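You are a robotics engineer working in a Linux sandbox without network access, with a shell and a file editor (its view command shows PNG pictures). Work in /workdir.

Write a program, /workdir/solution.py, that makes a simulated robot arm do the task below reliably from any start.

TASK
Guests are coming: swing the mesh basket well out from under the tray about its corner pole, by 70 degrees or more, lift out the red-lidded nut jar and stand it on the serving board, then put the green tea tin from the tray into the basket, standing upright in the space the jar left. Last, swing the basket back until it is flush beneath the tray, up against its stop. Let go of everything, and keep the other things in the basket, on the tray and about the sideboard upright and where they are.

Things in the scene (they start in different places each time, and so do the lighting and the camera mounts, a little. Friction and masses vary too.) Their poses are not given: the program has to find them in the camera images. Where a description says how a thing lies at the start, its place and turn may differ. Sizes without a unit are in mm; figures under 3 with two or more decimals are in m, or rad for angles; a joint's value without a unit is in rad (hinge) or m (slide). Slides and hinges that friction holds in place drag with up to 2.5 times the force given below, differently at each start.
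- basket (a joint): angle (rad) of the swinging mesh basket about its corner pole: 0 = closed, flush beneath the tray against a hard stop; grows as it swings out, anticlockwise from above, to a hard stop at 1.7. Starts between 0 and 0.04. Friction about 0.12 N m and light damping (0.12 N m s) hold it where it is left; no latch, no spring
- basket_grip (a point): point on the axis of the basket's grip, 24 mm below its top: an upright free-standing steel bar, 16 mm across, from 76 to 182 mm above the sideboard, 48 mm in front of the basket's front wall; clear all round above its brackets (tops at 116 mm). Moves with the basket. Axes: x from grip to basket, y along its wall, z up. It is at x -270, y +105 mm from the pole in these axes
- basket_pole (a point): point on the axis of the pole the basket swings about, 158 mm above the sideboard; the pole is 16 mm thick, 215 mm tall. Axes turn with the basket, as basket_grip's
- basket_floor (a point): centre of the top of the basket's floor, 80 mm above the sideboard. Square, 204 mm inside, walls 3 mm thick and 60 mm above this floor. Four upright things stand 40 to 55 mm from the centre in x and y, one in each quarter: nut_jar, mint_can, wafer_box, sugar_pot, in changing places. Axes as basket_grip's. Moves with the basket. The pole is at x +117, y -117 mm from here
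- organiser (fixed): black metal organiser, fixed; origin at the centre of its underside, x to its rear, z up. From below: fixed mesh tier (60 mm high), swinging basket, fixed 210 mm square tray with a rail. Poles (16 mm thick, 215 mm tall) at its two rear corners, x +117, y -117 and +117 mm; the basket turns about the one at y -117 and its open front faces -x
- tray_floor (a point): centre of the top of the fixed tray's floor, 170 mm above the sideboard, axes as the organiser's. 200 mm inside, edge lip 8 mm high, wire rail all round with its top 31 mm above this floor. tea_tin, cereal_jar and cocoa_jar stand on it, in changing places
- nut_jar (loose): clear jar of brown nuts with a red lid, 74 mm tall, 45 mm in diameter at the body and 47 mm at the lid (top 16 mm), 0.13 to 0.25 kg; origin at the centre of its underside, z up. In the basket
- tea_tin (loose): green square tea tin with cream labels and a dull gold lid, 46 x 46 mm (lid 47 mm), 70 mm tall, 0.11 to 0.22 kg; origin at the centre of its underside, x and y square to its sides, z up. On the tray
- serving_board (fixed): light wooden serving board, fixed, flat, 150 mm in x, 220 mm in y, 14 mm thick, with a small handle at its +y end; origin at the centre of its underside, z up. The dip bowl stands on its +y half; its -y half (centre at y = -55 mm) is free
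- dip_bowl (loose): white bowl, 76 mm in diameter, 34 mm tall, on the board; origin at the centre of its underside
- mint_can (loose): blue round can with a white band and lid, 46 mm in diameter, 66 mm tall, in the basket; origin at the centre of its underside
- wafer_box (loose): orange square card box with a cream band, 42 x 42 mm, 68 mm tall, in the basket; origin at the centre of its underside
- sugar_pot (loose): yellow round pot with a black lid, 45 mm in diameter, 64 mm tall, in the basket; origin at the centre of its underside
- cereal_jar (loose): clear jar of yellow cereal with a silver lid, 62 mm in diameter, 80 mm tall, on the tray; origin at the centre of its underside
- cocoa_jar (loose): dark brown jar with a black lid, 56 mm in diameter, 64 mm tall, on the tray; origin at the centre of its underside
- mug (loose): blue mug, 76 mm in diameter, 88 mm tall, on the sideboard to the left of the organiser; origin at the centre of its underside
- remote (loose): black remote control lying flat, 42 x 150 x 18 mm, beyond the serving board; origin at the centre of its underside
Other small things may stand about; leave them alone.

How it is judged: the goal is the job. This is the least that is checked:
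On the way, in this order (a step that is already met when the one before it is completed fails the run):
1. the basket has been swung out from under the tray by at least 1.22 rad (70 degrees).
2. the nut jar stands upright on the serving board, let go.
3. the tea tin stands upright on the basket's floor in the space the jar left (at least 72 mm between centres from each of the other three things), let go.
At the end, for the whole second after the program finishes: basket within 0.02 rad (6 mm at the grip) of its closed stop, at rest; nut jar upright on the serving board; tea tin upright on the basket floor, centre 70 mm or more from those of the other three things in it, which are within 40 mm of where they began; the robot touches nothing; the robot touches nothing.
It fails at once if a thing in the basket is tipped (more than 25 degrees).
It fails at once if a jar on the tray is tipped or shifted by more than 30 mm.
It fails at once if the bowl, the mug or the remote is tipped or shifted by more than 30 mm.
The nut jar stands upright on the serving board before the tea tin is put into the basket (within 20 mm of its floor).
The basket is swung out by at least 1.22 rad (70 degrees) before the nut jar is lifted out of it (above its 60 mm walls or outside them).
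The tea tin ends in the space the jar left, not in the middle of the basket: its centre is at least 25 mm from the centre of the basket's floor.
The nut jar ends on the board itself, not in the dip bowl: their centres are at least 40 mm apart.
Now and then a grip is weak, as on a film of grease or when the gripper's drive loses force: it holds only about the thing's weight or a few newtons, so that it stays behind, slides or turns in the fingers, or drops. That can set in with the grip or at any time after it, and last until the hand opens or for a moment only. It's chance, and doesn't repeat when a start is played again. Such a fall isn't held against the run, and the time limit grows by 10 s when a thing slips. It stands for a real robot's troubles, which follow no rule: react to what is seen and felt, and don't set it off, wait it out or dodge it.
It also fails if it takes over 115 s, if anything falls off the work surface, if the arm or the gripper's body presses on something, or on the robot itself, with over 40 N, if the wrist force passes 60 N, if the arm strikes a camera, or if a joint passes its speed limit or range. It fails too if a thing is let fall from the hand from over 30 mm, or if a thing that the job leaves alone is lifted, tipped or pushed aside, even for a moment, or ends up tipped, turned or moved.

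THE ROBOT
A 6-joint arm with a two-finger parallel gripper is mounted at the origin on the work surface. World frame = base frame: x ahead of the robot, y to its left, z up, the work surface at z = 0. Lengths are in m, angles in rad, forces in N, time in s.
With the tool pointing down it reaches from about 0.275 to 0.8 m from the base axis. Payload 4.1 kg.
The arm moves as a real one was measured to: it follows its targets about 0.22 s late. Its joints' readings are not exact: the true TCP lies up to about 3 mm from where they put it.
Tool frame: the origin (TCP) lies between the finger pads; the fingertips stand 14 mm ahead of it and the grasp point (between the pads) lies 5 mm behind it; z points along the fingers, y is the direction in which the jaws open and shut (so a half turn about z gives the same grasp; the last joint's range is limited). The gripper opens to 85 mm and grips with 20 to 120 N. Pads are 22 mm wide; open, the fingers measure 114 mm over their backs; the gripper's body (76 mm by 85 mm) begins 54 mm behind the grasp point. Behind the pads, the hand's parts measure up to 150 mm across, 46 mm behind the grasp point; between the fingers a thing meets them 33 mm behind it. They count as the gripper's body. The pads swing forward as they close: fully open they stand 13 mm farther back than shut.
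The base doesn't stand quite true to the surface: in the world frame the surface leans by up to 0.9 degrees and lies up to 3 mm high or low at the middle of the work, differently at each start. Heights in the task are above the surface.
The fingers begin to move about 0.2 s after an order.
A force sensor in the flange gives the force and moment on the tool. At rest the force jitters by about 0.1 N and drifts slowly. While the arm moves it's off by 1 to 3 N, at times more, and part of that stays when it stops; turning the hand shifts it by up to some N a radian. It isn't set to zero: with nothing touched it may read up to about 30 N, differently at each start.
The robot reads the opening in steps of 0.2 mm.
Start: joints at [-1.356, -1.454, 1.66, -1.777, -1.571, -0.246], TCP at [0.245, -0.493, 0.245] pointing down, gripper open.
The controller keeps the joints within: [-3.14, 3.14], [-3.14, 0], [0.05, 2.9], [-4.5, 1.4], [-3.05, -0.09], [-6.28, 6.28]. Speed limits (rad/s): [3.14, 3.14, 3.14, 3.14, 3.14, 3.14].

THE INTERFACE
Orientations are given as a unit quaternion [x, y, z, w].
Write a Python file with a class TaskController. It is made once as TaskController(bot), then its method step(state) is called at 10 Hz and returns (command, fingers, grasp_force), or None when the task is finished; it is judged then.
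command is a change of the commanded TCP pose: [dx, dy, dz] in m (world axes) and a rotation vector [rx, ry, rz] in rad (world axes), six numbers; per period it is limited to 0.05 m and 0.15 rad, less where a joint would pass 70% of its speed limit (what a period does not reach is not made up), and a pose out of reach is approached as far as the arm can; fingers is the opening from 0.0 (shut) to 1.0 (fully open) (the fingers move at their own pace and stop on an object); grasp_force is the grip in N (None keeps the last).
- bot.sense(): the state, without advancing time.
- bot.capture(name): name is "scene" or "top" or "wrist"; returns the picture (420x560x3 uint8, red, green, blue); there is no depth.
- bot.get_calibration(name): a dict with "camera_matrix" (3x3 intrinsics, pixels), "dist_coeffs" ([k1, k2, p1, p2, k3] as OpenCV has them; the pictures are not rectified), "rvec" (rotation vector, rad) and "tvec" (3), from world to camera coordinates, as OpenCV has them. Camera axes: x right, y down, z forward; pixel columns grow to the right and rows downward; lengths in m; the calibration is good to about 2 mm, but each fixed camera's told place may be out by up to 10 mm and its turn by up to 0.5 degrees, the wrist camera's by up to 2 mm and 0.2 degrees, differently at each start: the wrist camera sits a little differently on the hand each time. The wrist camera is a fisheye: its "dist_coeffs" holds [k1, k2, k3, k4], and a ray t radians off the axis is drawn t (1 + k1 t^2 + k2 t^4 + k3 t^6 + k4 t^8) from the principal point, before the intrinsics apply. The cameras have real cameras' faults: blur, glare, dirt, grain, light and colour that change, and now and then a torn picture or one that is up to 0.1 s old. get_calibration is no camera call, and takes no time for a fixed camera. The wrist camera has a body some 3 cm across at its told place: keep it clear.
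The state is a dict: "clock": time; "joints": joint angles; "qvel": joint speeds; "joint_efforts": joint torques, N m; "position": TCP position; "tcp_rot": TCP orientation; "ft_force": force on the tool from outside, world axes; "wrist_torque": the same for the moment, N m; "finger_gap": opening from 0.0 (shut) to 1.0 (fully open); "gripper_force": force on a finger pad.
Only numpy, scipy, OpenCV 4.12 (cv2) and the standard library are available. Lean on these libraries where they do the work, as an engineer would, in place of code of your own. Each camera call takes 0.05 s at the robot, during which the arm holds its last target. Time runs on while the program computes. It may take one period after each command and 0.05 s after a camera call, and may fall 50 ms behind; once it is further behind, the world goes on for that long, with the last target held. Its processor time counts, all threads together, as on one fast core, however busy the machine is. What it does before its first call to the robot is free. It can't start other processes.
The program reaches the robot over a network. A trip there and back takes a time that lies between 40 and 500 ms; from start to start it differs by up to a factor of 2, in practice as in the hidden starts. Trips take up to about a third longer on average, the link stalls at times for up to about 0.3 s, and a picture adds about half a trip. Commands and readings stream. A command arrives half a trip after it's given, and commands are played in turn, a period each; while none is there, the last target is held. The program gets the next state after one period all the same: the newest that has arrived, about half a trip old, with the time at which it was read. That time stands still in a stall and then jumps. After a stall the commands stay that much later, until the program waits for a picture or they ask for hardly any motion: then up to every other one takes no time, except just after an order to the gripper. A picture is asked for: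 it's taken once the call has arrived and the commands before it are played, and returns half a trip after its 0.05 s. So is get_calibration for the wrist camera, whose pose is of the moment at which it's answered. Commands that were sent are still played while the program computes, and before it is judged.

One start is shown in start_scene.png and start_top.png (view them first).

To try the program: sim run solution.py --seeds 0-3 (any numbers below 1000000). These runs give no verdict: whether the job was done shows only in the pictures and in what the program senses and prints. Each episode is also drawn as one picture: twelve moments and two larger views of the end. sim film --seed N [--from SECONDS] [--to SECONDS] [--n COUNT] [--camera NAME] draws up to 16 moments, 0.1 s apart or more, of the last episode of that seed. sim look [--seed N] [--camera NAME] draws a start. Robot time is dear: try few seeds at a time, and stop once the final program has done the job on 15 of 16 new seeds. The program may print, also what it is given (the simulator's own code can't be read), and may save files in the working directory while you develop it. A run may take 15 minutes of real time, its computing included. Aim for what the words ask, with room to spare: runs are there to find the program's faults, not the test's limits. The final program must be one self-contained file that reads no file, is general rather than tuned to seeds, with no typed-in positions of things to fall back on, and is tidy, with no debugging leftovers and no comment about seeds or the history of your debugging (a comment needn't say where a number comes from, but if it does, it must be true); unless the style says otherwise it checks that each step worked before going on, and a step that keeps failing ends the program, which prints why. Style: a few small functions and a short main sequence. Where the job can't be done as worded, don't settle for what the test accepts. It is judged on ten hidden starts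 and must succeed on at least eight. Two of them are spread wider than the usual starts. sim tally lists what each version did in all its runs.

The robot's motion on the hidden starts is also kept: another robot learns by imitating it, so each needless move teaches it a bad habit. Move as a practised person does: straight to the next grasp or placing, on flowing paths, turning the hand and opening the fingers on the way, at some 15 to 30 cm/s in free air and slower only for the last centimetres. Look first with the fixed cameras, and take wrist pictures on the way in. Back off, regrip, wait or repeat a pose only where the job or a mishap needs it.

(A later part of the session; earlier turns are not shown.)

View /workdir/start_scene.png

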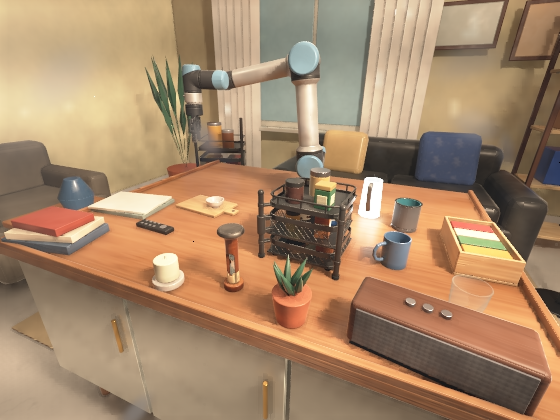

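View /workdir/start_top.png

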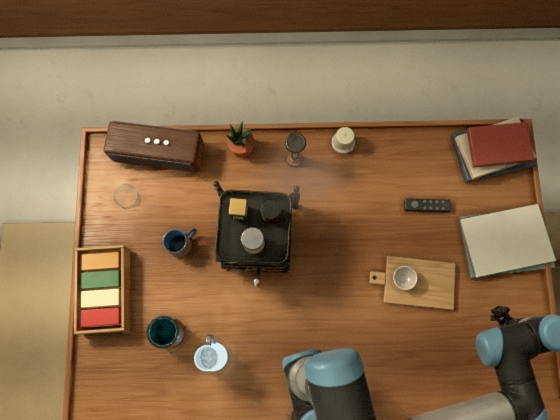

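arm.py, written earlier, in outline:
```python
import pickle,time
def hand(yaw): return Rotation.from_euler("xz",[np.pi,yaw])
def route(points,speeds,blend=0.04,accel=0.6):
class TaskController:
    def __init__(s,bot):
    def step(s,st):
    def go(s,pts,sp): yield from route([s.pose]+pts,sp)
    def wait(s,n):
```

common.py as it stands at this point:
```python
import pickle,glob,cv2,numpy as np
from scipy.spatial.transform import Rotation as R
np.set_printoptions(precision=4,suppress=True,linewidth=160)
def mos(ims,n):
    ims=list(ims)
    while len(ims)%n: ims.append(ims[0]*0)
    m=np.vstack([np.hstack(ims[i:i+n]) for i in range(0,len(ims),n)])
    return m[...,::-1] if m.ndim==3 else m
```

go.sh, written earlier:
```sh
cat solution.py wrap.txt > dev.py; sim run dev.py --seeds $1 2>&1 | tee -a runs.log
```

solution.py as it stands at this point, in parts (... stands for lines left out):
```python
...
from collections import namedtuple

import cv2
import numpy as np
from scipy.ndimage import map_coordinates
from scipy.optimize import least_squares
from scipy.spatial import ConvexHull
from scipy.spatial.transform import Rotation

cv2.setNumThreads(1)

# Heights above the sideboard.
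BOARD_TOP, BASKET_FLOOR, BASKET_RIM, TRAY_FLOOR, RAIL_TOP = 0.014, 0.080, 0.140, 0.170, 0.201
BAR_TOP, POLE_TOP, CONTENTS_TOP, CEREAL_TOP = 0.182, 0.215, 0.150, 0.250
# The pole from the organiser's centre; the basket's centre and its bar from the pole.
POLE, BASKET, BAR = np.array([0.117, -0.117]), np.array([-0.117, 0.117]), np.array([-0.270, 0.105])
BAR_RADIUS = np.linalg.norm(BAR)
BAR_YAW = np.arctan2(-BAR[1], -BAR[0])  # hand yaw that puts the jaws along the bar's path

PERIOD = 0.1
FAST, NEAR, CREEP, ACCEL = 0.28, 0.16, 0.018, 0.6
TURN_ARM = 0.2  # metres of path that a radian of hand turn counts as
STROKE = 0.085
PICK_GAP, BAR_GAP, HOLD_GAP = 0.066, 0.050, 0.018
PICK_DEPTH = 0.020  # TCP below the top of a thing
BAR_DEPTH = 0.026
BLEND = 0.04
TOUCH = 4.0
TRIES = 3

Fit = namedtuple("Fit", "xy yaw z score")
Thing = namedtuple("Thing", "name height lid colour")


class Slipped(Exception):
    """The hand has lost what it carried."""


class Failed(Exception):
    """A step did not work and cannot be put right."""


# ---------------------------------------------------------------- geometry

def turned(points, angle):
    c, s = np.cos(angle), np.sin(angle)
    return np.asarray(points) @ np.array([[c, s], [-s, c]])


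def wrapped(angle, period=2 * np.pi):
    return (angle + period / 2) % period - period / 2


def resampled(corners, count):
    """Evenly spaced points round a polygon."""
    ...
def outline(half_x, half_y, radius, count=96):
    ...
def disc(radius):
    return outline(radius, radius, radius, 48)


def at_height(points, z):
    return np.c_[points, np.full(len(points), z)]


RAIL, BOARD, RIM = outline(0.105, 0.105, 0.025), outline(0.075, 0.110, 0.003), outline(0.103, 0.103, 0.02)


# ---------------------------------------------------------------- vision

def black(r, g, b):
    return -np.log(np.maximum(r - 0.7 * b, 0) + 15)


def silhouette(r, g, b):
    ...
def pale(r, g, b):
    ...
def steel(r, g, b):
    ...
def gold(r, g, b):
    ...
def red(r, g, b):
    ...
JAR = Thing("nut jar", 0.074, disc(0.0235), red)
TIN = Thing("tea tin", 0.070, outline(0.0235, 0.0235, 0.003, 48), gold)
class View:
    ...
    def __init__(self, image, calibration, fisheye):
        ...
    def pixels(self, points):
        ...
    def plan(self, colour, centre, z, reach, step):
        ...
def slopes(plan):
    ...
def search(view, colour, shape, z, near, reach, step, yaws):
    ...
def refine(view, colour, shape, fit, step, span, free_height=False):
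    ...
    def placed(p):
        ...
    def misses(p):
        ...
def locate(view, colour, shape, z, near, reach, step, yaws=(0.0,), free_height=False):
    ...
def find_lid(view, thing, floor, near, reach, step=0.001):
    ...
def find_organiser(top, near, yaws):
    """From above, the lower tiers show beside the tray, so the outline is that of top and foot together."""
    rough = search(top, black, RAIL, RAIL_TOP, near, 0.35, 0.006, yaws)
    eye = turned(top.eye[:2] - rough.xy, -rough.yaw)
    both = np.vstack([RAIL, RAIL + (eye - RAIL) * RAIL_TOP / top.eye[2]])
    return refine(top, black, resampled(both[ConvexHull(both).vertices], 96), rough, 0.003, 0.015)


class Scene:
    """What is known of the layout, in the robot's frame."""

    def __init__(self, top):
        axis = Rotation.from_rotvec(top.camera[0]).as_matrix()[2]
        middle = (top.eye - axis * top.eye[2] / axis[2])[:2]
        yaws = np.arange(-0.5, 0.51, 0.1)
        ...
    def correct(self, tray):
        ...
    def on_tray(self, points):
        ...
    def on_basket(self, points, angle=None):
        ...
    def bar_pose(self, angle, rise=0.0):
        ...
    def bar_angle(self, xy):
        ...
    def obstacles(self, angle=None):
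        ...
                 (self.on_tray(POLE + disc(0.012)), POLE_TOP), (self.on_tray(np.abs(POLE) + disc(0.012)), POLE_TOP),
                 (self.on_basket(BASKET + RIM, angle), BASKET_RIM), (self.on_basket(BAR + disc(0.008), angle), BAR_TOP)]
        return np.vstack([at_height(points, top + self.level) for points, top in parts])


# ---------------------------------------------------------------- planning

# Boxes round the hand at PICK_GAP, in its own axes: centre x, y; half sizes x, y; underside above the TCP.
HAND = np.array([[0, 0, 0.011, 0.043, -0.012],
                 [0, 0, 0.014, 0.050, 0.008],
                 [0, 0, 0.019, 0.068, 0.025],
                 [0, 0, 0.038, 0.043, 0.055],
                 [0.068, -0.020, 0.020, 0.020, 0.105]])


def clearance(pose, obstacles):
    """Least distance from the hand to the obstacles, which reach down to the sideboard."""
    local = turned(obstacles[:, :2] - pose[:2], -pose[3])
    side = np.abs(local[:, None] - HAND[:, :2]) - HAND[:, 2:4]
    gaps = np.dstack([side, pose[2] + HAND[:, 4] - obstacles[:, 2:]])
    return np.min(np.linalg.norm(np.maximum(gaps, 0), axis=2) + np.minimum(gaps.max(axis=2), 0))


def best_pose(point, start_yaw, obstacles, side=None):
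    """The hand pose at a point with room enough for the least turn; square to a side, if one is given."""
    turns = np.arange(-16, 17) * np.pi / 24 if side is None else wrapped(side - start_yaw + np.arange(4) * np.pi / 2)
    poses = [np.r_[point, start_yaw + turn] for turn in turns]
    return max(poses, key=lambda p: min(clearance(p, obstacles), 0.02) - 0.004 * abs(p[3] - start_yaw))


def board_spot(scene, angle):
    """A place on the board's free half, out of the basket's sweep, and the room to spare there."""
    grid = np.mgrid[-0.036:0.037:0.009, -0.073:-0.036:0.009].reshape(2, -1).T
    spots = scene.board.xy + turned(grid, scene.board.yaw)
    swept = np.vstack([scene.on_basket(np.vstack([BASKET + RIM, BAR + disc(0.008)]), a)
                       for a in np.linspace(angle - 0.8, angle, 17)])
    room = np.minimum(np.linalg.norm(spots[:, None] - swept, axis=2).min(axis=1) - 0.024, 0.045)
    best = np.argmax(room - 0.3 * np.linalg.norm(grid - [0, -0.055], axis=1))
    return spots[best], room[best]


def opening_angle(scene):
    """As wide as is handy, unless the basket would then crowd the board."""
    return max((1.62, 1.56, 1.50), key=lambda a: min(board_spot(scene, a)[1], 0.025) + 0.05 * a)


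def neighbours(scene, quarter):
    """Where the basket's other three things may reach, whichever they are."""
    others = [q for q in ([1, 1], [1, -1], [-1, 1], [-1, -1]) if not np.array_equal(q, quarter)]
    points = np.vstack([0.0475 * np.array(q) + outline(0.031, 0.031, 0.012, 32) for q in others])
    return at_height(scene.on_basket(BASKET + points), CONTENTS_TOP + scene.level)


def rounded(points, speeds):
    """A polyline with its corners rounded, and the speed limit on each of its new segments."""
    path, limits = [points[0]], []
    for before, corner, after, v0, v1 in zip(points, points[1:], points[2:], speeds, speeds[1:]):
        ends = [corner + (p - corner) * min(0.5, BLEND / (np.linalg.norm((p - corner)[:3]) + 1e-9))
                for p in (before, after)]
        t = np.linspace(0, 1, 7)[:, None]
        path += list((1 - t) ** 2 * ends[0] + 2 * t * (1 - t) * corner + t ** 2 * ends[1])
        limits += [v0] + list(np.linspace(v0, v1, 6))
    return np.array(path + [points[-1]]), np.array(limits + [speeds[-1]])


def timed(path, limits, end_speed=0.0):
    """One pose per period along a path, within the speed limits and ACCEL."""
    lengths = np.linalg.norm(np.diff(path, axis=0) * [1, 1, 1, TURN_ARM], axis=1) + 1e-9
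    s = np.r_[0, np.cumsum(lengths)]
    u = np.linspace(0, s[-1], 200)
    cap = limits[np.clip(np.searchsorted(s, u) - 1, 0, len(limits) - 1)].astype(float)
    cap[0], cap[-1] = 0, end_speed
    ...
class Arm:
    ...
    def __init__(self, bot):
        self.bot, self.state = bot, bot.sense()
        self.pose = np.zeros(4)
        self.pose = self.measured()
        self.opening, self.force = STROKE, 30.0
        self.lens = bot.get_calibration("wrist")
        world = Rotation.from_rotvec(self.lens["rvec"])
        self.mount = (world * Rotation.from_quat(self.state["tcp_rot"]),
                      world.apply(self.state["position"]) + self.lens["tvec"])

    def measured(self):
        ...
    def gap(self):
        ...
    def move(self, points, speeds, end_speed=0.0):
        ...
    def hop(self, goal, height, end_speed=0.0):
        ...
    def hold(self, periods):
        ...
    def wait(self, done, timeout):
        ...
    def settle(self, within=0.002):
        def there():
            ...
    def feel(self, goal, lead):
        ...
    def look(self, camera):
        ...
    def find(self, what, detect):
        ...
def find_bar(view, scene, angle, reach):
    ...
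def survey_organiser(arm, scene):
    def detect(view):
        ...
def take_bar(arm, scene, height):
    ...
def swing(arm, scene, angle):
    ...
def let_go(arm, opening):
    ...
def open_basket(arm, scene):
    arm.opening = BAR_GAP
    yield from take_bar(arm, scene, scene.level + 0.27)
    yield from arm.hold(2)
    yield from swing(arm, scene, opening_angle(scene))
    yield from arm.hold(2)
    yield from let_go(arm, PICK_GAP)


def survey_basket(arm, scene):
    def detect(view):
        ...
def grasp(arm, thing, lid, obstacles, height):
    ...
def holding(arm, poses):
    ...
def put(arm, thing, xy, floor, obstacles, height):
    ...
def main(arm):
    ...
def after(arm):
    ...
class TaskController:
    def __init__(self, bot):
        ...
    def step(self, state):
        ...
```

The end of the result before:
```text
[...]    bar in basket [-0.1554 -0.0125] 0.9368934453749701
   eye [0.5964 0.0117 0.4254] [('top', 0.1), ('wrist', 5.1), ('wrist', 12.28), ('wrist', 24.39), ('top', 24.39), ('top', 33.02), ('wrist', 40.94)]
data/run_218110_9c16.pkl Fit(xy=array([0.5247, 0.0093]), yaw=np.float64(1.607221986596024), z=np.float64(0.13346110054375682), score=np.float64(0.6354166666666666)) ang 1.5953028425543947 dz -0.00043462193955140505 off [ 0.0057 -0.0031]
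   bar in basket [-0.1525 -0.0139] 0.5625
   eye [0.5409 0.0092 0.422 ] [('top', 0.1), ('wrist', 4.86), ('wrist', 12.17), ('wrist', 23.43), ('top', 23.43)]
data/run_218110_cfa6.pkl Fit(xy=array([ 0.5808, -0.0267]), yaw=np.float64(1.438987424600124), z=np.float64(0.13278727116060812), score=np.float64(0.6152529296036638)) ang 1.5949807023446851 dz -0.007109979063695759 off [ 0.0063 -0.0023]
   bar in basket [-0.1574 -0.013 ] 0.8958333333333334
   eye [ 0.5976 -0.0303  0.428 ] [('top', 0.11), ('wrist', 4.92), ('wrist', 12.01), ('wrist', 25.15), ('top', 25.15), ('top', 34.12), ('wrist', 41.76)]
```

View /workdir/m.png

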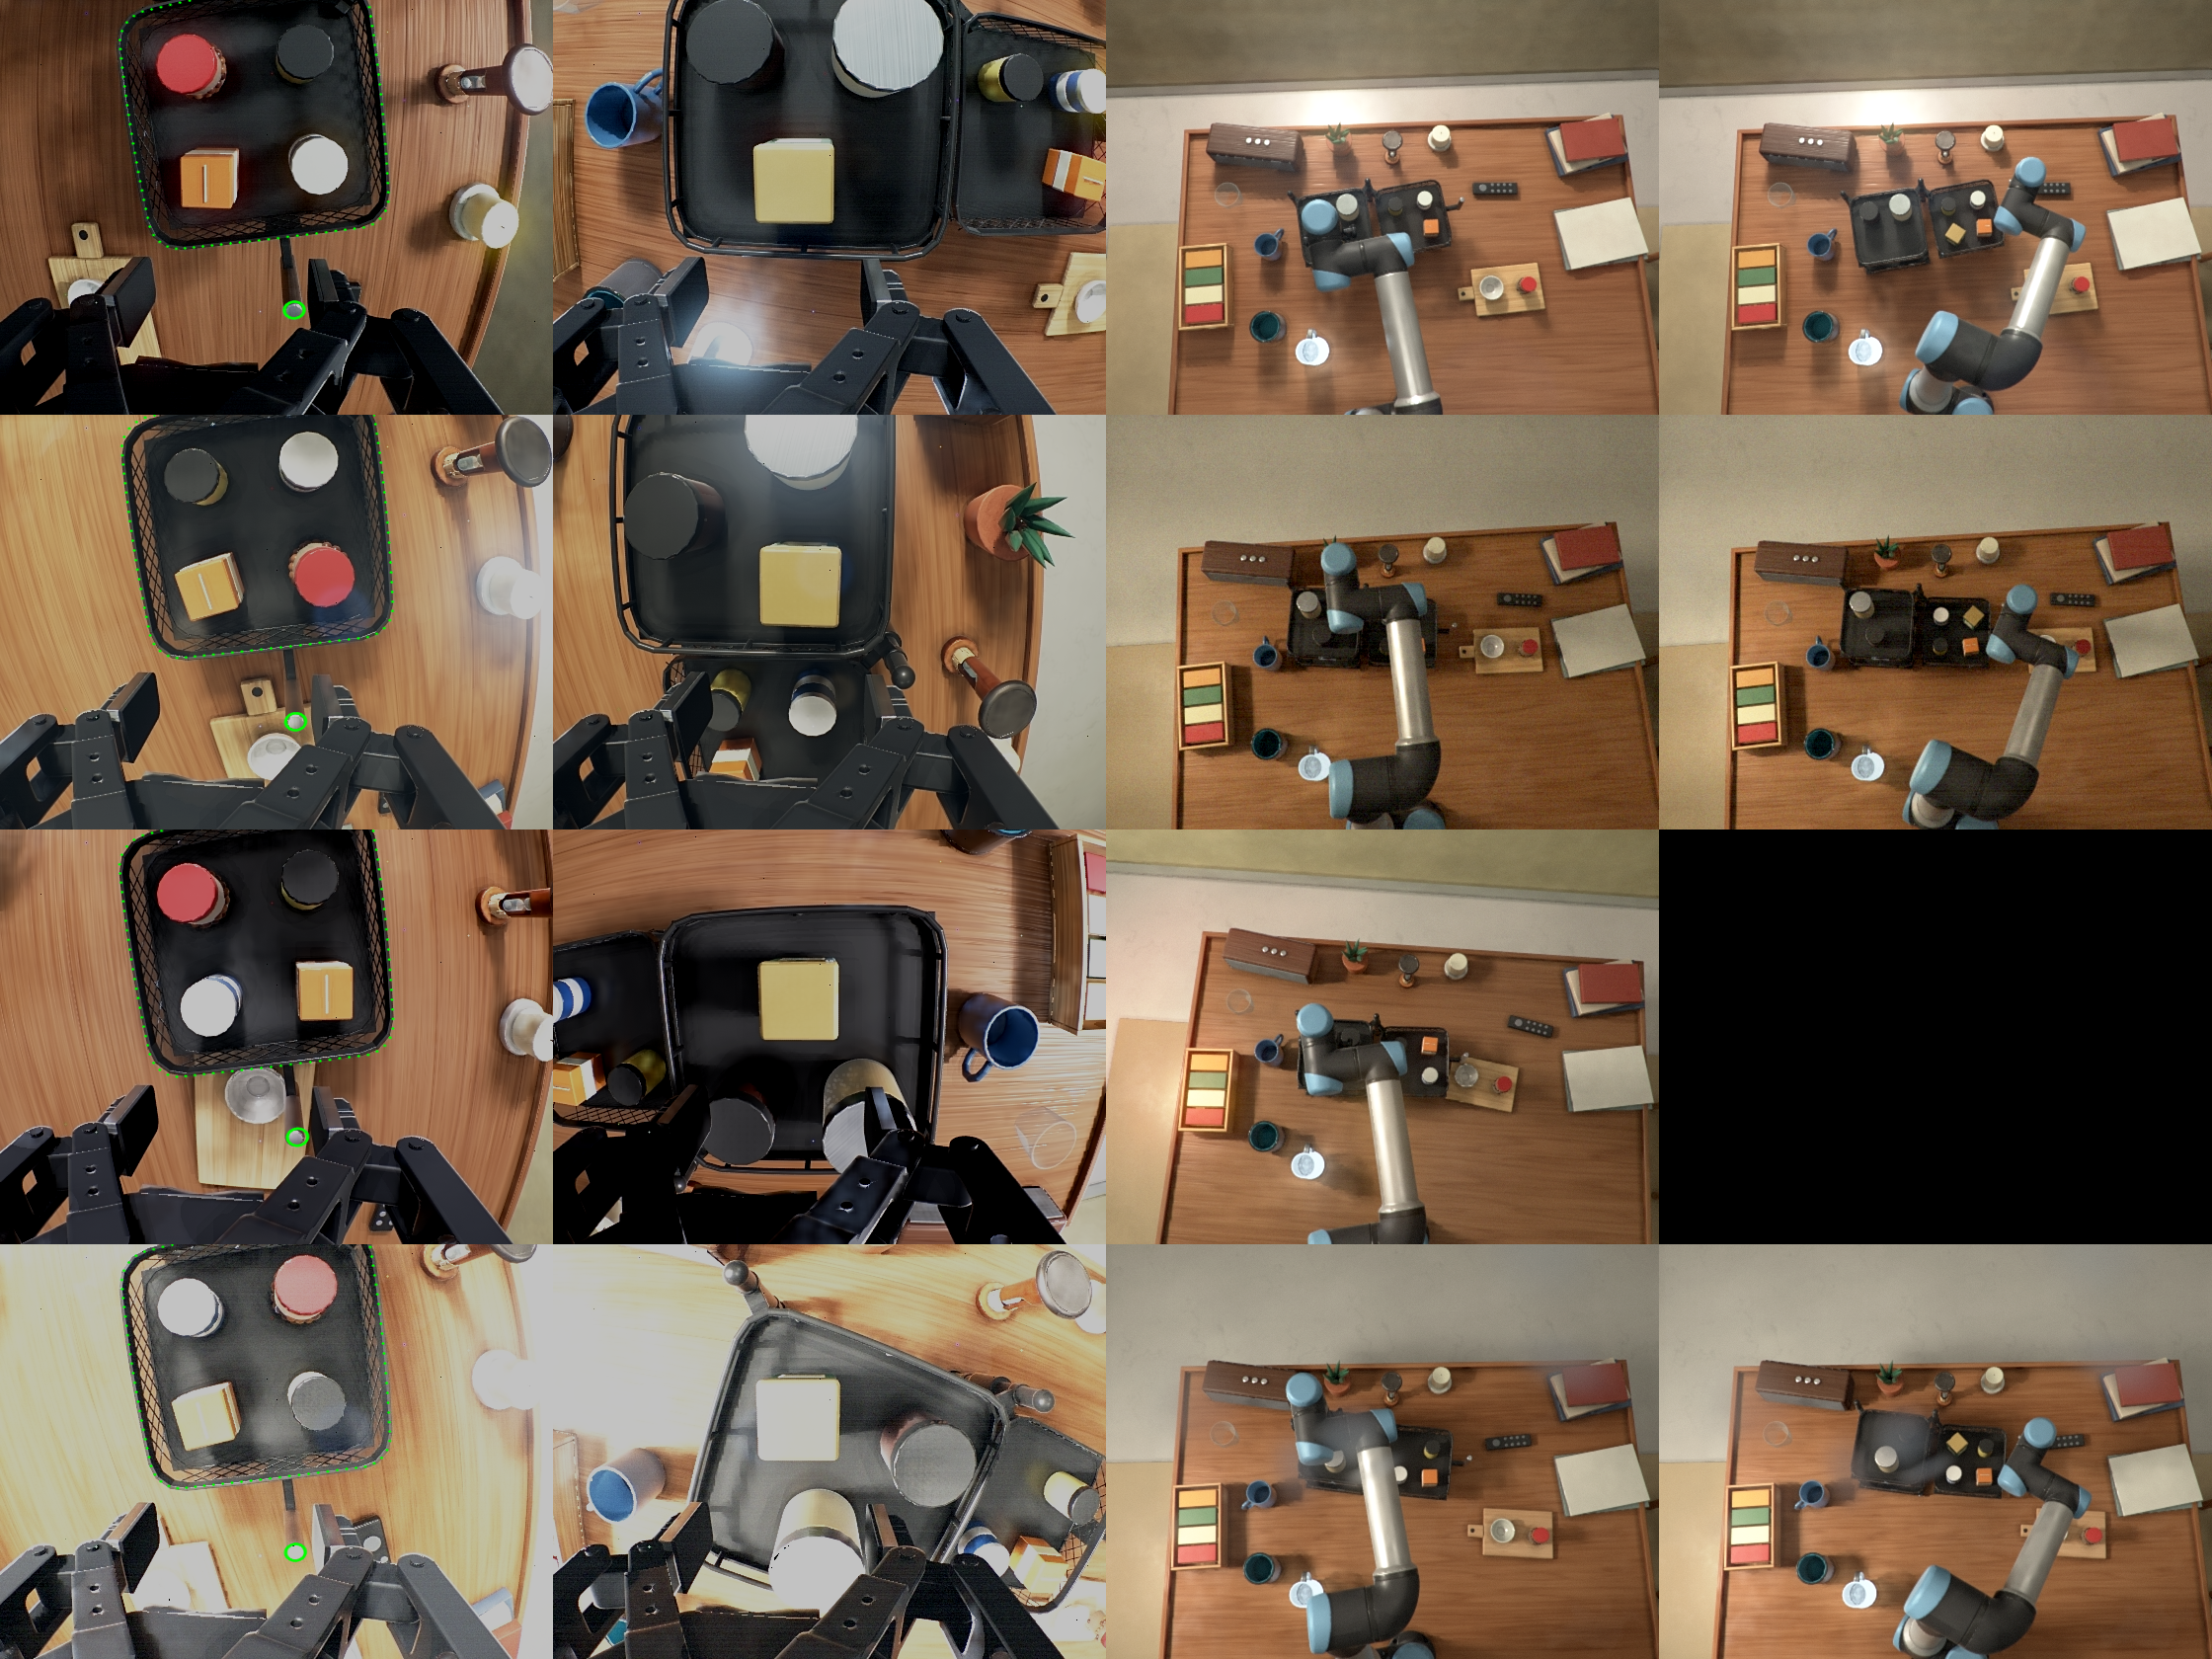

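```bash
cd /workdir; python3 - <<'E'
s=open('solution.py').read()
def between(a,b,new):
    global s
    i=s.index(a); j=s.index(b,i) if b else len(s); s=s[:i]+new+s[j:]
between('# Heights above','# ------------------------------------------------------------','''# Heights above the sideboard.
BOARD_TOP, BOWL_TOP, BASKET_FLOOR, BASKET_RIM, CONTENTS_TOP = 0.014, 0.048, 0.080, 0.140, 0.150
TRAY_FLOOR, BAR_TOP, RAIL_TOP, POLE_TOP, COCOA_TOP, CEREAL_TOP = 0.170, 0.182, 0.201, 0.215, 0.234, 0.250
# The pole from the organiser's centre; the basket's centre and its grip bar from the pole.
POLE, BASKET, BAR = np.array([0.117, -0.117]), np.array([-0.117, 0.117]), np.array([-0.270, 0.105])
BAR_YAW = np.arctan2(-BAR[1], -BAR[0])  # hand yaw that puts the jaws along the bar's path
QUARTER = 0.0475  # middle of a quarter's range, from the basket's centre in x and y
WIDE_OPEN = 1.42  # least angle at which the hand has room beside the tray

PERIOD = 0.1
FAST, NEAR, CREEP, ACCEL = 0.28, 0.17, 0.015, 0.6
TURN_ARM = 0.2  # metres of path that a radian of hand turn counts as
BLEND, HEADROOM = 0.04, 0.035  # how far corners are rounded; how high they lie over obstacles
STROKE, PICK_GAP, BAR_GAP, SLACK_GAP, EMPTY_GAP = 0.085, 0.066, 0.050, 0.018, 0.038
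FINGERTIPS, PICK_DEPTH, BAR_DEPTH = 0.014, 0.020, 0.026  # tips below the TCP; the TCP below what it takes
GRIP, TOUCH = 20.0, 3.5
TRIES = 4

Fit = namedtuple("Fit", "xy yaw z score")
Thing = namedtuple("Thing", "name height lid colour")


class Slipped(Exception):
    """The hand has lost what it carried."""


class Failed(Exception):
    """A step did not work and cannot be put right."""


''')
s=s.replace("outline(0.103, 0.103, 0.02)","outline(0.105, 0.105, 0.025)")
s=s.replace("RAIL, BOARD, RIM = outline(0.105, 0.105, 0.025), outline(0.075, 0.110, 0.003), outline(0.105, 0.105, 0.025)",
"FRAME = outline(0.105, 0.105, 0.025)  # the tray's rail, and the basket's rim\nBOARD = outline(0.075, 0.110, 0.003)")
import re
s=re.sub(r'\bRAIL\b','FRAME',s)
between('class Scene','# Boxes round','''# ---------------------------------------------------------------- the scene

class Scene:
    """What is known of the layout, in the robot's frame."""

    def __init__(self, top):
        axis = Rotation.from_rotvec(top.camera[0]).as_matrix()[2]
        middle = (top.eye - axis * top.eye[2] / axis[2])[:2]
        yaws = np.arange(-0.5, 0.51, 0.1)
        self.tray = find_organiser(top, middle, yaws)
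        self.board = locate(top, pale, BOARD, BOARD_TOP, middle, 0.50, 0.003, yaws)
        self.cereal = locate(top, steel, disc(0.031), CEREAL_TOP, self.tray.xy, 0.08, 0.002)
        self.lids = {TIN.name: find_lid(top, TIN, TRAY_FLOOR, self.tray.xy, 0.08, 0.002)}
        self.score = min(fit.score for fit in (self.tray, self.board, self.cereal, self.lids[TIN.name]))
        self.top_error = np.zeros(2)  # where the top camera sees a thing, less where it is
        self.level = 0.0  # height of the sideboard under the organiser
        self.angle = 0.0
        self.basket = None  # the open basket's rim
        self.quarter = None  # signs of the jar's place in the basket

    def correct(self, tray):
        """Take the wrist camera's fit of the tray, and move all that the top camera saw along with it."""
        shift = tray.xy - self.tray.xy
        self.board, self.cereal, self.lids[TIN.name] = (
            fit._replace(xy=fit.xy + shift) for fit in (self.board, self.cereal, self.lids[TIN.name]))
        self.tray, self.level, self.top_error = tray, tray.z - RAIL_TOP, self.top_error - shift

    def from_pole(self, points, angle):
        """World place of points that turn with the basket."""
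        return world(self.tray, POLE + turned(points, angle))

    def bar_pose(self, angle):
        return np.r_[self.from_pole(BAR, angle), self.level + BAR_TOP - BAR_DEPTH, self.tray.yaw + angle + BAR_YAW]

    def bar_angle(self, xy):
        """The basket's angle if its bar is at xy, and how far xy lies off the bar's path."""
        x, y = turned(local(self.tray, xy) - POLE, -np.arctan2(BAR[1], BAR[0]))
        return np.arctan2(y, x), np.hypot(x, y) - np.linalg.norm(BAR)

    def floor_at(self, xy):
        """Height of the surface that the jar or the tin stands on at xy; None on the basket's other things."""
        if np.abs(local(self.tray, xy)).max() < 0.1:
            return TRAY_FLOOR
        if np.abs(inside := local(self.basket, xy)).max() < 0.1:
            return BASKET_FLOOR if np.all(inside * self.quarter > -0.015) else None
        return BOARD_TOP if np.all(np.abs(local(self.board, xy)) < BOARD.max(axis=0)) else 0.0

    def obstacles(self, but=None):
        """Points on the top edges of what the hand must keep clear of."""
        parts = [(world(self.tray, FRAME), RAIL_TOP), (self.cereal.xy + disc(0.031), CEREAL_TOP),
                 (world(self.tray, np.vstack([POLE + disc(0.012), np.abs(POLE) + disc(0.012)])), POLE_TOP),
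                 (self.from_pole(BAR + disc(0.008), self.angle), BAR_TOP),
                 (world(self.board, [0, 0.055] + disc(0.045)), BOWL_TOP)]
        parts += [(lid.xy + disc(0.026), lid.z - self.level) for name, lid in self.lids.items() if name != but]
        if self.basket is not None:
            parts.append((world(self.basket, 0.97 * FRAME), BASKET_RIM))
            parts += [(world(self.basket, QUARTER * self.quarter * flip + outline(0.031, 0.031, 0.012, 32)),
                       CONTENTS_TOP) for flip in ([1, -1], [-1, 1], [-1, -1])]
        return np.vstack([at_height(points, top + self.level) for points, top in parts])

    def skyline(self, but=None):
        """What a path must pass over. The cocoa jar, black on black, may be anywhere on the tray."""
        cocoa = world(self.tray, np.mgrid[-0.08:0.081:0.04, -0.08:0.081:0.04].reshape(2, -1).T)
        return np.vstack([self.obstacles(but), at_height(cocoa, self.level + COCOA_TOP)])


# ---------------------------------------------------------------- planning

''')
s=s.replace('''def wrapped(''','''def world(frame, points):
    return frame.xy + turned(points, frame.yaw)


def local(frame, points):
    return turned(points - frame.xy, -frame.yaw)


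def wrapped(''')
between('def clearance','def rounded','''def clearance(pose, obstacles):
    """Least distance from the hand to the obstacles, which reach down to the sideboard."""
    around = turned(obstacles[:, :2] - pose[:2], -pose[3])
    gaps = np.dstack([np.abs(around[:, None] - HAND[:, :2]) - HAND[:, 2:4], pose[2] + HAND[:, 4] - obstacles[:, 2:]])
    return np.min(np.linalg.norm(np.maximum(gaps, 0), axis=2) + np.minimum(gaps.max(axis=2), 0))


def best_pose(arm, scene, thing, point, side=None):
    """The hand pose at a point with most room for least turning; square to a side, if one is given."""
    now, last = arm.pose[3], scene.bar_pose(scene.angle)[3]
    turns = np.arange(-16, 17) * np.pi / 24 if side is None else wrapped(side - now + np.arange(4) * np.pi / 2)
    obstacles = scene.obstacles(but=thing.name)
    obstacles = obstacles[np.linalg.norm(obstacles[:, :2] - point[:2], axis=1) < 0.12]
    obstacles = np.vstack([obstacles, point - [0, 0, 1]])
    return max((np.r_[point, now + turn] for turn in turns),
               key=lambda p: min(clearance(p, obstacles), 0.016) - 0.003 * abs(p[3] - now) - 0.001 * abs(p[3] - last))


def pick_pose(arm, scene, thing):
    lid = scene.lids[thing.name]
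    return best_pose(arm, scene, thing, np.r_[lid.xy, lid.z - PICK_DEPTH], lid.yaw if thing is TIN else None)


def board_spot(scene, angle):
    """A place on the board's free half, out of the basket's sweep, and the room to spare there."""
    grid = np.mgrid[-0.036:0.037:0.009, -0.073:-0.036:0.009].reshape(2, -1).T
    spots = world(scene.board, grid)
    swept = np.vstack([scene.from_pole(np.vstack([BASKET + FRAME, BAR + disc(0.008)]), a)
                       for a in np.linspace(angle - 0.8, angle, 17)])
    room = np.minimum(cdist(spots, swept).min(axis=1) - 0.024, 0.045)
    best = np.argmax(room - 0.3 * np.linalg.norm(grid - [0, -0.055], axis=1))
    return spots[best], room[best]


def opening_angle(scene):
    """As wide as is handy, unless the basket would then crowd the board."""
    return max((1.63, 1.57, 1.51), key=lambda a: min(board_spot(scene, a)[1], 0.025) + 0.05 * a)


def arch(start, goal, skyline, hang):
    """Corners of the lowest arch between two poses for a hand with something hanging below its TCP."""
    share = np.linspace(0, 1, 11)
    line = start + share[:, None] * (goal - start)
    distance = cdist(line[:, :2], skyline[:, :2])
    over = np.select([distance < 0.055, distance < 0.085], [hang + HEADROOM, HEADROOM / 2], -1)
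    line[:, 2] = np.maximum(line[:, 2], (skyline[:, 2] + over).max(axis=1))
    hull = ConvexHull(np.vstack([np.c_[share, line[:, 2]], [[0, -1], [1, -1]]])).vertices
    corners = [line[i] for i in sorted(hull) if i < len(line)]
    return [c for c in corners if min(np.abs(c - start).max(), np.abs(c - goal).max()) > 0.003] + [goal]


''')
s=s.replace("from scipy.spatial.t","from scipy.spatial.distance import cdist\nfrom scipy.spatial.t")
s=s.replace("self.opening, self.force = STROKE, 30.0","self.opening = STROKE")
s=s.replace('''        world = Rotation.from_rotvec(self.lens["rvec"])
        self.mount = (world * Rotation.from_quat(self.state["tcp_rot"]),
                      world.apply(''','''        camera = Rotation.from_rotvec(self.lens["rvec"])
        self.mount = (camera * Rotation.from_quat(self.state["tcp_rot"]),
                      camera.apply(''')
between('    def move(',None,'''    def travel(self, goal, skyline, hang=FINGERTIPS, end_speed=0.0):
        """Over the skyline to a goal, slower on the way straight down to it."""
        points = np.array([self.pose, *arch(self.pose, goal, skyline, hang)])
        speeds = [NEAR if step[2] < -3 * np.hypot(*step[:2]) else FAST for step in np.diff(points, axis=0)]
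        yield from timed(*rounded(points, speeds), end_speed)

    def shift(self, goal):
        yield from timed(np.array([self.pose, goal]), np.array([NEAR]))

    def hold(self, periods):
        yield from [self.pose] * periods

    def fingers(self, opening, periods):
        """Order an opening, and give the fingers a head start on the arm."""
        self.opening = opening
        yield from self.hold(periods)

    def settle(self):
        """Wait for the arm to arrive, and make up any motion that its limits have cut off."""
        for _ in range(TRIES):
            deadline = self.state["clock"] + 1.8
            while self.state["clock"] < deadline:
                if np.linalg.norm((self.measured() - self.pose) * [1, 1, 1, TURN_ARM]) < 0.003:
                    return
                yield self.pose
            goal, self.pose = self.pose, self.measured()
            yield from self.shift(goal)
        raise Failed("the arm does not reach its goal")

    def feel(self, goal, lead):
        """Creep towards a goal until something resists, and ease the push. Returns whether anything did.

        The command stays within lead of the last reading, which bounds the push however late that is.
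        """
        start, length = self.pose, np.linalg.norm((goal - self.pose)[:3])
        heading = (goal - start) / length
        sent, free, deadline = 0.0, [], self.state["clock"] + 8
        while self.state["clock"] < deadline:
            gone = (self.measured() - start)[:3] @ heading[:3]
            push = -self.state["ft_force"] @ heading[:3]
            if gone < -0.001 or not free:
                free.append(push)
            if push > np.median(free[-4:]) + (TOUCH if gone > -0.001 else 3 * TOUCH):
                yield start + gone * heading
                return True
            if gone > length - 0.0005:
                break
            sent = np.clip(gone + lead, sent, min(sent + CREEP * PERIOD, length))
            yield start + sent * heading
        return False

    def holding(self, poses):
        for pose in poses:
            if self.gap() < EMPTY_GAP:
                raise Slipped
            yield pose

    def look(self, name):
        image = self.bot.capture(name)
        if name != "wrist":
            return View(image, self.bot.get_calibration(name), False)
        self.state = self.bot.sense()
        camera = self.mount[0] * Rotation.from_quat(self.state["tcp_rot"]).inv()
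        pose = dict(rvec=camera.as_rotvec(), tvec=self.mount[1] - camera.apply(self.state["position"]))
        return View(image, {**self.lens, **pose}, True)

    def find(self, name, what, detect):
        """Take pictures until detect makes something of one."""
        for _ in range(TRIES):
            found = detect(self.look(name))
            if found is not None:
                return found
        raise Failed(f"the {name} camera does not find {what}")


# ---------------------------------------------------------------- looking

def read_layout(top):
    scene = Scene(top)
    return scene if scene.score > 0.5 else None


def read_bar(view, scene):
    """The angle of the nearly closed basket."""
    bar = locate(view, steel, disc(0.008), scene.level + BAR_TOP, scene.from_pole(BAR, 0.02), 0.014, 0.0006)
    angle, off_path = scene.bar_angle(bar.xy)
    return angle if bar.score > 0.4 and abs(off_path) < 0.005 else None


def read_frame(view, z, near, yaw):
    frame = locate(view, silhouette, FRAME, z, near, 0.035, 0.0012, yaw + np.arange(-2, 3) * 0.04, free_height=True)
    return frame if frame.score > 0.3 and abs(frame.z - z) < 0.016 else None


def survey_organiser(arm, scene):
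    def detect(view):
        tray = read_frame(view, RAIL_TOP, rough.xy, rough.yaw)
        if tray is None:
            return None
        scene.correct(tray)
        return read_bar(view, scene)

    rough = scene.tray
    yield from arm.travel(np.r_[world(rough, [-0.105, 0]), 0.335, rough.yaw - 0.15], scene.skyline())
    yield from arm.settle()
    scene.angle = max(arm.find("wrist", "the organiser and its grip", detect), 0) + 0.004


def survey_basket(arm, scene):
    """Measure how far the basket is out, and where the jar stands in it."""
    def detect(view):
        basket = read_frame(view, scene.level + BASKET_RIM, centre, yaw)
        if basket is None:
            return None
        jar = find_lid(view, JAR, scene.level + BASKET_FLOOR, basket.xy, 0.07)
        return (basket, jar) if jar.score > 0.6 and np.abs(local(basket, jar.xy)).min() > 0.025 else None

    centre, yaw = scene.from_pole(BASKET, scene.angle), scene.tray.yaw + scene.angle
    above = np.r_[centre + turned([-0.060, 0.010], yaw), scene.level + 0.30, yaw - 0.15]
    yield from arm.travel(above, scene.skyline(), hang=0.03)
    yield from arm.settle()
    scene.basket, jar = arm.find("wrist", "the open basket with the nut jar in it", detect)
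    scene.angle = scene.bar_angle(world(scene.basket, BAR - BASKET))[0]
    scene.lids[JAR.name], scene.quarter = jar, np.sign(local(scene.basket, jar.xy))


def survey_tin(arm, scene):
    def detect(view):
        tin = find_lid(view, TIN, scene.level + TRAY_FLOOR, scene.lids[TIN.name].xy, 0.02)
        return tin if tin.score > 0.55 else None

    pose = pick_pose(arm, scene, TIN)
    yield from arm.travel(pose + np.r_[turned([-0.02, 0], pose[3]), 0.095, 0], scene.skyline(), hang=0.03)
    yield from arm.settle()
    scene.lids[TIN.name] = arm.find("wrist", "the tea tin", detect)


def look_for(arm, scene, thing, near):
    """Find a thing again after a mishap, standing on whichever surface."""
    def detect(view):
        lids = []
        for floor in (0.0, BOARD_TOP, BASKET_FLOOR, TRAY_FLOOR):
            for at in near + 0.07 * np.mgrid[-1:2, -1:2].reshape(2, -1).T:
                lid = find_lid(view, thing, scene.level + floor, at, 0.04, 0.0015)
                if lid.score > 0.65 and scene.floor_at(lid.xy) == floor:
                    lids.append(lid)
        return max(lids, key=lambda lid: lid.score, default=None)

    arm.opening = STROKE
    yaw = arm.pose[3]
    yield from arm.travel(np.r_[near + turned([-0.04, 0], yaw), scene.level + 0.33, yaw], scene.skyline(), hang=0.03)
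    yield from arm.settle()
    scene.lids[thing.name] = arm.find("wrist", f"the {thing.name} standing upright", detect)


def seen_in_place(arm, scene, thing):
    """Whether the top camera shows the thing's lid where it was put."""
    put = scene.lids[thing.name]
    near = put.xy + scene.top_error
    lids = (find_lid(arm.look("top"), thing, put.z - thing.height, near, 0.012, 0.002) for _ in range(2))
    return any(lid.score > 0.6 and np.linalg.norm(lid.xy - near) < 0.018 for lid in lids)


# ---------------------------------------------------------------- handling

def take_bar(arm, scene):
    """Bring the jaws round the bar, just slack, so that it can find its own radius between the pads."""
    yield from arm.travel(scene.bar_pose(scene.angle), scene.skyline(), hang=0.025)
    yield from arm.fingers(SLACK_GAP, 2)


def swing(scene, angle):
    path = np.array([scene.bar_pose(a) for a in np.linspace(scene.angle, angle, 40)])
    yield from timed(path, np.full(len(path) - 1, FAST))
    scene.angle = angle


def open_basket(arm, scene):
    arm.opening = BAR_GAP
    for _ in range(TRIES):
        yield from take_bar(arm, scene)
        yield from arm.hold(2)
        yield from swing(scene, opening_angle(scene))
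        yield from arm.hold(2)
        yield from arm.fingers(PICK_GAP, 2)
        yield from survey_basket(arm, scene)
        if scene.angle > WIDE_OPEN:
            return
    raise Failed("the basket does not swing out far enough")


def close_basket(arm, scene):
    """With the bar in the jaws, swing to just short of the stop and feel for it."""
    for _ in range(TRIES):
        yield from swing(scene, 0.002)
        felt = yield from arm.feel(scene.bar_pose(-0.04), lead=0.0024)
        yield from arm.fingers(BAR_GAP, 3)
        yield from arm.shift(arm.pose + [0, 0, 0.075, 0])
        yield from arm.settle()
        angle = read_bar(arm.look("wrist"), scene)
        if felt if angle is None else angle < 0.01:
            return
        scene.angle = angle or 0.02
        yield from take_bar(arm, scene)
        yield from arm.hold(2)
    raise Failed("the basket does not close")


def pick(arm, scene, thing):
    arm.opening = PICK_GAP
    yield from arm.travel(pick_pose(arm, scene, thing), scene.skyline())
    yield from arm.hold(1)
    yield from arm.fingers(0.0, 4)


def place(arm, scene, thing, spot):
    """Carry the thing to a spot (x, y, height of the surface) and set it down by feel."""
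    hang = thing.height - PICK_DEPTH
    pose = best_pose(arm, scene, thing, spot + [0, 0, hang])
    skyline = np.vstack([scene.skyline(but=thing.name), spot + [0, 0, 0.02]])
    yield from arm.holding(arm.travel(pose + [0, 0, 0.006, 0], skyline, hang, CREEP))
    yield from arm.holding(arm.feel(pose - [0, 0, 0.010, 0], lead=0.004))
    yield from arm.fingers(PICK_GAP, 3)
    scene.lids[thing.name] = Fit(spot[:2], pose[3], spot[2] + thing.height, 1.0)


def transfer(arm, scene, thing, spot):
    """Bring a thing to a spot, taking it up again wherever it slips from the hand."""
    for _ in range(TRIES):
        lid = scene.lids[thing.name]
        if np.linalg.norm(np.r_[lid.xy, lid.z - thing.height] - spot) < 0.008:
            return
        yield from pick(arm, scene, thing)
        try:
            return (yield from place(arm, scene, thing, spot))
        except Slipped:
            print(f"The {thing.name} slipped from the hand.")
            yield from look_for(arm, scene, thing, arm.measured()[:2])
    raise Failed(f"the {thing.name} keeps slipping")


def deliver(arm, scene, thing, spot, go_on):
    """Transfer a thing and go on to the next stop, from where the top camera can check the result."""
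    for _ in range(TRIES):
        yield from transfer(arm, scene, thing, spot)
        yield from go_on(arm, scene)
        if seen_in_place(arm, scene, thing):
            return
        yield from arm.fingers(STROKE, 3)
        yield from look_for(arm, scene, thing, spot[:2])
        if np.linalg.norm(scene.lids[thing.name].xy - spot[:2]) < 0.008:
            arm.opening = PICK_GAP
            return (yield from go_on(arm, scene))
    raise Failed(f"the {thing.name} does not stay in its place")


def main(arm):
    scene = arm.find("top", "the organiser, the tea tin and the board", read_layout)
    yield from survey_organiser(arm, scene)
    yield from open_basket(arm, scene)
    on_board = np.r_[board_spot(scene, scene.angle)[0], scene.level + BOARD_TOP]
    yield from deliver(arm, scene, JAR, on_board, go_on=survey_tin)
    in_basket = np.r_[world(scene.basket, QUARTER * scene.quarter), scene.level + BASKET_FLOOR]
    yield from deliver(arm, scene, TIN, in_basket, go_on=take_bar)
    yield from close_basket(arm, scene)


class TaskController:
    def __init__(self, bot):
        self.arm = Arm(bot)
        self.poses = main(self.arm)

    def step(self, state):
        arm = self.arm
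        arm.state = state
        try:
            pose = next(self.poses)
        except StopIteration:
            return None
        except Failed as reason:
            print(f"Stopped: {reason}.")
            return None
        change, arm.pose = pose - arm.pose, pose
        return [*change[:3], 0.0, 0.0, change[3]], arm.opening / STROKE, GRIP
''')
open('solution.py','w').write(s)
E
cat >> wrap.txt <<'E'
def _spy(name,show):
    f=globals()[name]
    def g(*a,**k):
        r=f(*a,**k); print(name,show(r,*a)); return r
    globals()[name]=g
_f=lambda r: None if r is None else np.r_[r.xy,r.yaw,r.z,r.score]
_spy('read_frame',lambda r,*a:_f(r)); _spy('read_bar',lambda r,*a:r); _spy('seen_in_place',lambda r,*a:r)
_spy('read_layout',lambda r,*a: r and (_f(r.tray),_f(r.board),r.cereal.score))
_spy('best_pose',lambda r,a,s,t,*_:(t.name,r,round(clearance(r,s.obstacles(t.name)),4),_f(s.lids[t.name])))
_spy('opening_angle',lambda r,s:(r,round(board_spot(s,r)[1],3)))
E
cat > sm.py <<'E'
from common import *
import sys
for f in sorted(glob.glob('data/run_%s*'%sys.argv[1])):
    log,pics=pickle.load(open(f,'rb')); out=[]
    for i in range(1,len(log)):
        if 'feel' in log[i-1][3] or 'place/holding' in log[i-1][3]:
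            if 'fingers' in log[i][3]:
                F=np.array([l[0]['ft_force'] for l in log[i-8:i+10]]); k=i-1
                j=k
                while np.linalg.norm(log[j][1]-log[j-1][1])<.006 or j>k-2: j-=1
                out.append('%s: %.0fN creep %.1fs %.1fmm grip %.0f'%(log[i][3].split('/')[0][:5],np.linalg.norm(F-F[0],axis=1).max(),(k-j)/10,1e3*np.linalg.norm(log[k][1][:3]-log[j+1][1][:3]),log[k][0]['gripper_force']))
    print(f[-8:-4],out)
E
time bash go.sh 2-5 | cut -c1-220; python3 sm.py $(ls -t data | head -1 | cut -c5-9)
```

```text
seed 2: ran (39.64 s, 0.38 s of it while the program computed)
  peaks (forces smoothed over 0.04 s; joint_speed as a share of its limit): {'wrist_N': 30.96, 'joint_speed': 0.43}
  printed:
    /workdir/data/run_218516_d3c3.pkl
    read_layout (array([ 0.6171,  0.2508, -0.1187,  0.201 ,  0.8021]), array([ 0.532 , -0.3273, -0.0321,  0.014 ,  0.9577]), 0.9166666666666666)
    read_frame [ 0.6027  0.2472 -0.1332  0.1982  0.4986]
    read_bar 0.021401646368545434
    opening_angle (1.63, 0.045)
    read_frame [0.5828 0.0156 1.4668 0.1376 0.5938]
    best_pose ('nut jar', array([ 0.6248, -0.0375,  0.1312,  0.6923]), 0.0091, array([ 0.6248, -0.0375, -0.001 ,  0.1512,  0.9583]))
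    best_pose ('nut jar', array([ 0.5159, -0.3859,  0.0652,  0.6923]), 0.0297, array([ 0.6248, -0.0375, -0.001 ,  0.1512,  0.9583]))
    best_pose ('tea tin', array([0.6434, 0.1954, 0.22  , 1.4481]), 0.0177, array([ 0.6434,  0.1954, -0.1227,  0.24  ,  0.875 ]))
    seen_in_place True
    best_pose ('tea tin', array([0.6458, 0.1975, 0.2172, 1.4132]), 0.0143, array([0.6458, 0.1975, 1.4132, 0.2372, 1.    ]))
    best_pose ('tea tin', array([ 0.6251, -0.0366,  0.1272,  0.6278]), 0.0078, array([0.6458, 0.1975, 1.4132, 0.2372, 1.    ]))
    seen_in_place True
    read_bar -0.005026853169032456
seed 3: ran (43.21 s, 1.32 s of it while the program computed)
  peaks (forces smoothed over 0.04 s; joint_speed as a share of its limit): {'wrist_N': 31.8, 'joint_speed': 0.45}
  printed:
    /workdir/data/run_218516_8475.pkl
    read_layout (array([0.5126, 0.2346, 0.0158, 0.201 , 0.8854]), array([ 0.4904, -0.2309, -0.1398,  0.014 ,  1.    ]), 0.9791666666666666)
    read_frame [0.513  0.243  0.011  0.1948 0.5312]
    read_bar 3.733967513864468e-05
    opening_angle (1.63, 0.045)
    read_frame [0.5258 0.0085 1.6171 0.1363 0.6562]
    best_pose ('nut jar', array([0.4761, 0.0521, 0.1278, 0.8366]), 0.0095, array([0.4761, 0.0521, 0.0024, 0.1478, 0.9583]))
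    best_pose ('nut jar', array([ 0.4831, -0.277 ,  0.0618,  0.8366]), 0.0381, array([0.4761, 0.0521, 0.0024, 0.1478, 0.9583]))
    best_pose ('tea tin', array([ 0.468 ,  0.2477,  0.22  , -0.0047]), 0.0367, array([ 0.468 ,  0.2477, -0.0047,  0.24  ,  0.9167]))
    seen_in_place True
    best_pose ('tea tin', array([ 0.467 ,  0.247 ,  0.2138, -0.0072]), 0.0322, array([ 0.467 ,  0.247 , -0.0072,  0.2338,  1.    ]))
    best_pose ('tea tin', array([0.4762, 0.0538, 0.1238, 0.7782]), 0.0078, array([ 0.467 ,  0.247 , -0.0072,  0.2338,  1.    ]))
    The tea tin slipped from the hand.
    best_pose ('tea tin', array([ 0.4673,  0.2466,  0.2138, -0.0047]), 0.0321, array([ 0.4673,  0.2466, -0.0047,  0.2338,  1.    ]))
    best_pose ('tea tin', array([0.4762, 0.0538, 0.1238, 0.7807]), 0.0078, array([ 0.4673,  0.2466, -0.0047,  0.2338,  1.    ]))
    seen_in_place True
    read_bar None
seed 4: ran (42.88 s, 0.97 s of it while the program computed)
  peaks (forces smoothed over 0.04 s; joint_speed as a share of its limit): {'wrist_N': 22.32, 'joint_speed': 0.42}
  printed:
    /workdir/data/run_218516_6135.pkl
    read_layout (array([ 0.6   ,  0.116 , -0.1178,  0.201 ,  0.8854]), array([ 0.4461, -0.3372, -0.1529,  0.014 ,  0.9928]), 0.8958333333333334)
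    read_frame [ 0.6097  0.1184 -0.1339  0.1977  0.5312]
    read_bar 0.02311033736133292
    opening_angle (1.63, 0.045)
    read_frame [ 0.5864 -0.1162  1.4805  0.1403  0.663 ]
    best_pose ('nut jar', array([ 0.6367, -0.0718,  0.1307,  0.8225]), 0.008, array([ 0.6367, -0.0718, -0.0128,  0.1507,  1.    ]))
    best_pose ('nut jar', array([ 0.4474, -0.3892,  0.0647,  0.8225]), 0.0381, array([ 0.6367, -0.0718, -0.0128,  0.1507,  1.    ]))
    The nut jar slipped from the hand.
    best_pose ('nut jar', array([ 0.6351, -0.0734,  0.1307,  0.6916]), 0.0097, array([ 0.6351, -0.0734, -0.0122,  0.1507,  0.9792]))
    best_pose ('nut jar', array([ 0.4474, -0.3892,  0.0647,  0.6916]), 0.0333, array([ 0.6351, -0.0734, -0.0122,  0.1507,  0.9792]))
    best_pose ('tea tin', array([0.663 , 0.1622, 0.22  , 1.4677]), 0.018, array([ 0.663 ,  0.1622, -0.1031,  0.24  ,  0.875 ]))
    seen_in_place True
    best_pose ('tea tin', array([0.6622, 0.1638, 0.2167, 1.4371]), 0.0174, array([0.6622, 0.1638, 1.4371, 0.2367, 0.9375]))
    best_pose ('tea tin', array([ 0.638 , -0.0732,  0.1267,  0.6517]), 0.0082, array([0.6622, 0.1638, 1.4371, 0.2367, 0.9375]))
    seen_in_place True
    read_bar -0.006824408080973667
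seed 5: ran (40.98 s, 0.38 s of it while the program computed)
  peaks (forces smoothed over 0.04 s; joint_speed as a share of its limit): {'wrist_N': 29.95, 'joint_speed': 0.42}
  printed:
    /workdir/data/run_218516_69be.pkl
    read_layout (array([ 0.5661,  0.2349, -0.0699,  0.201 ,  0.8266]), array([ 0.4319, -0.3159, -0.0326,  0.014 ,  0.9931]), 1.0)
    read_frame [ 0.5693  0.2326 -0.0735  0.1967  0.5625]
    read_bar -0.0027155716779521544
    opening_angle (1.63, 0.045)
    read_frame [ 0.5621 -0.0012  1.5368  0.1317  0.64  ]
    best_pose ('nut jar', array([ 0.5158, -0.0481,  0.1297,  0.8829]), 0.009, array([ 0.5158, -0.0481,  0.0012,  0.1497,  0.9583]))
    best_pose ('nut jar', array([ 0.4333, -0.3732,  0.0637,  0.8829]), 0.0358, array([ 0.5158, -0.0481,  0.0012,  0.1497,  0.9583]))
    best_pose ('tea tin', array([0.6136, 0.1888, 0.22  , 1.6571]), 0.0176, array([0.6136, 0.1888, 0.0864, 0.24  , 1.    ]))
    seen_in_place True
    best_pose ('tea tin', array([0.6126, 0.1968, 0.2157, 1.6542]), 0.0166, array([0.6126, 0.1968, 0.0834, 0.2357, 0.8542]))
    best_pose ('tea tin', array([ 0.513 , -0.0471,  0.1257,  0.7379]), 0.0093, array([0.6126, 0.1968, 0.0834, 0.2357, 0.8542]))
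    seen_in_place True
    read_bar -0.005519944853005152
seed 2 drawn, picture: /workdir/pics/film_22_2.png
seed 3 drawn, picture: /workdir/pics/film_22_3.png
seed 4 drawn, picture: /workdir/pics/film_22_4.png
seed 5 drawn, picture: /workdir/pics/film_22_5.png
4 run
6135 ['deliv: 6N creep 1.3s 3.2mm grip 21', 'deliv: 22N creep 1.5s 4.7mm grip 23', 'close: 21N creep 2.0s 3.5mm grip 4']
69be ['deliv: 28N creep 2.6s 9.9mm grip 21', 'deliv: 29N creep 2.4s 8.9mm grip 24', 'close: 27N creep 2.2s 4.2mm grip 3']
8475 ['deliv: 29N creep 1.9s 7.1mm grip 21', 'deliv: 35N creep 1.8s 6.3mm grip 25', 'close: 25N creep 1.6s 2.7mm grip 3']
d3c3 ['deliv: 33N creep 2.4s 9.6mm grip 22', 'deliv: 22N creep 2.1s 8.3mm grip 24', 'close: 22N creep 1.9s 4.1mm grip 2']

real	2m22.609s
user	0m0.073s
sys	0m0.012s
```

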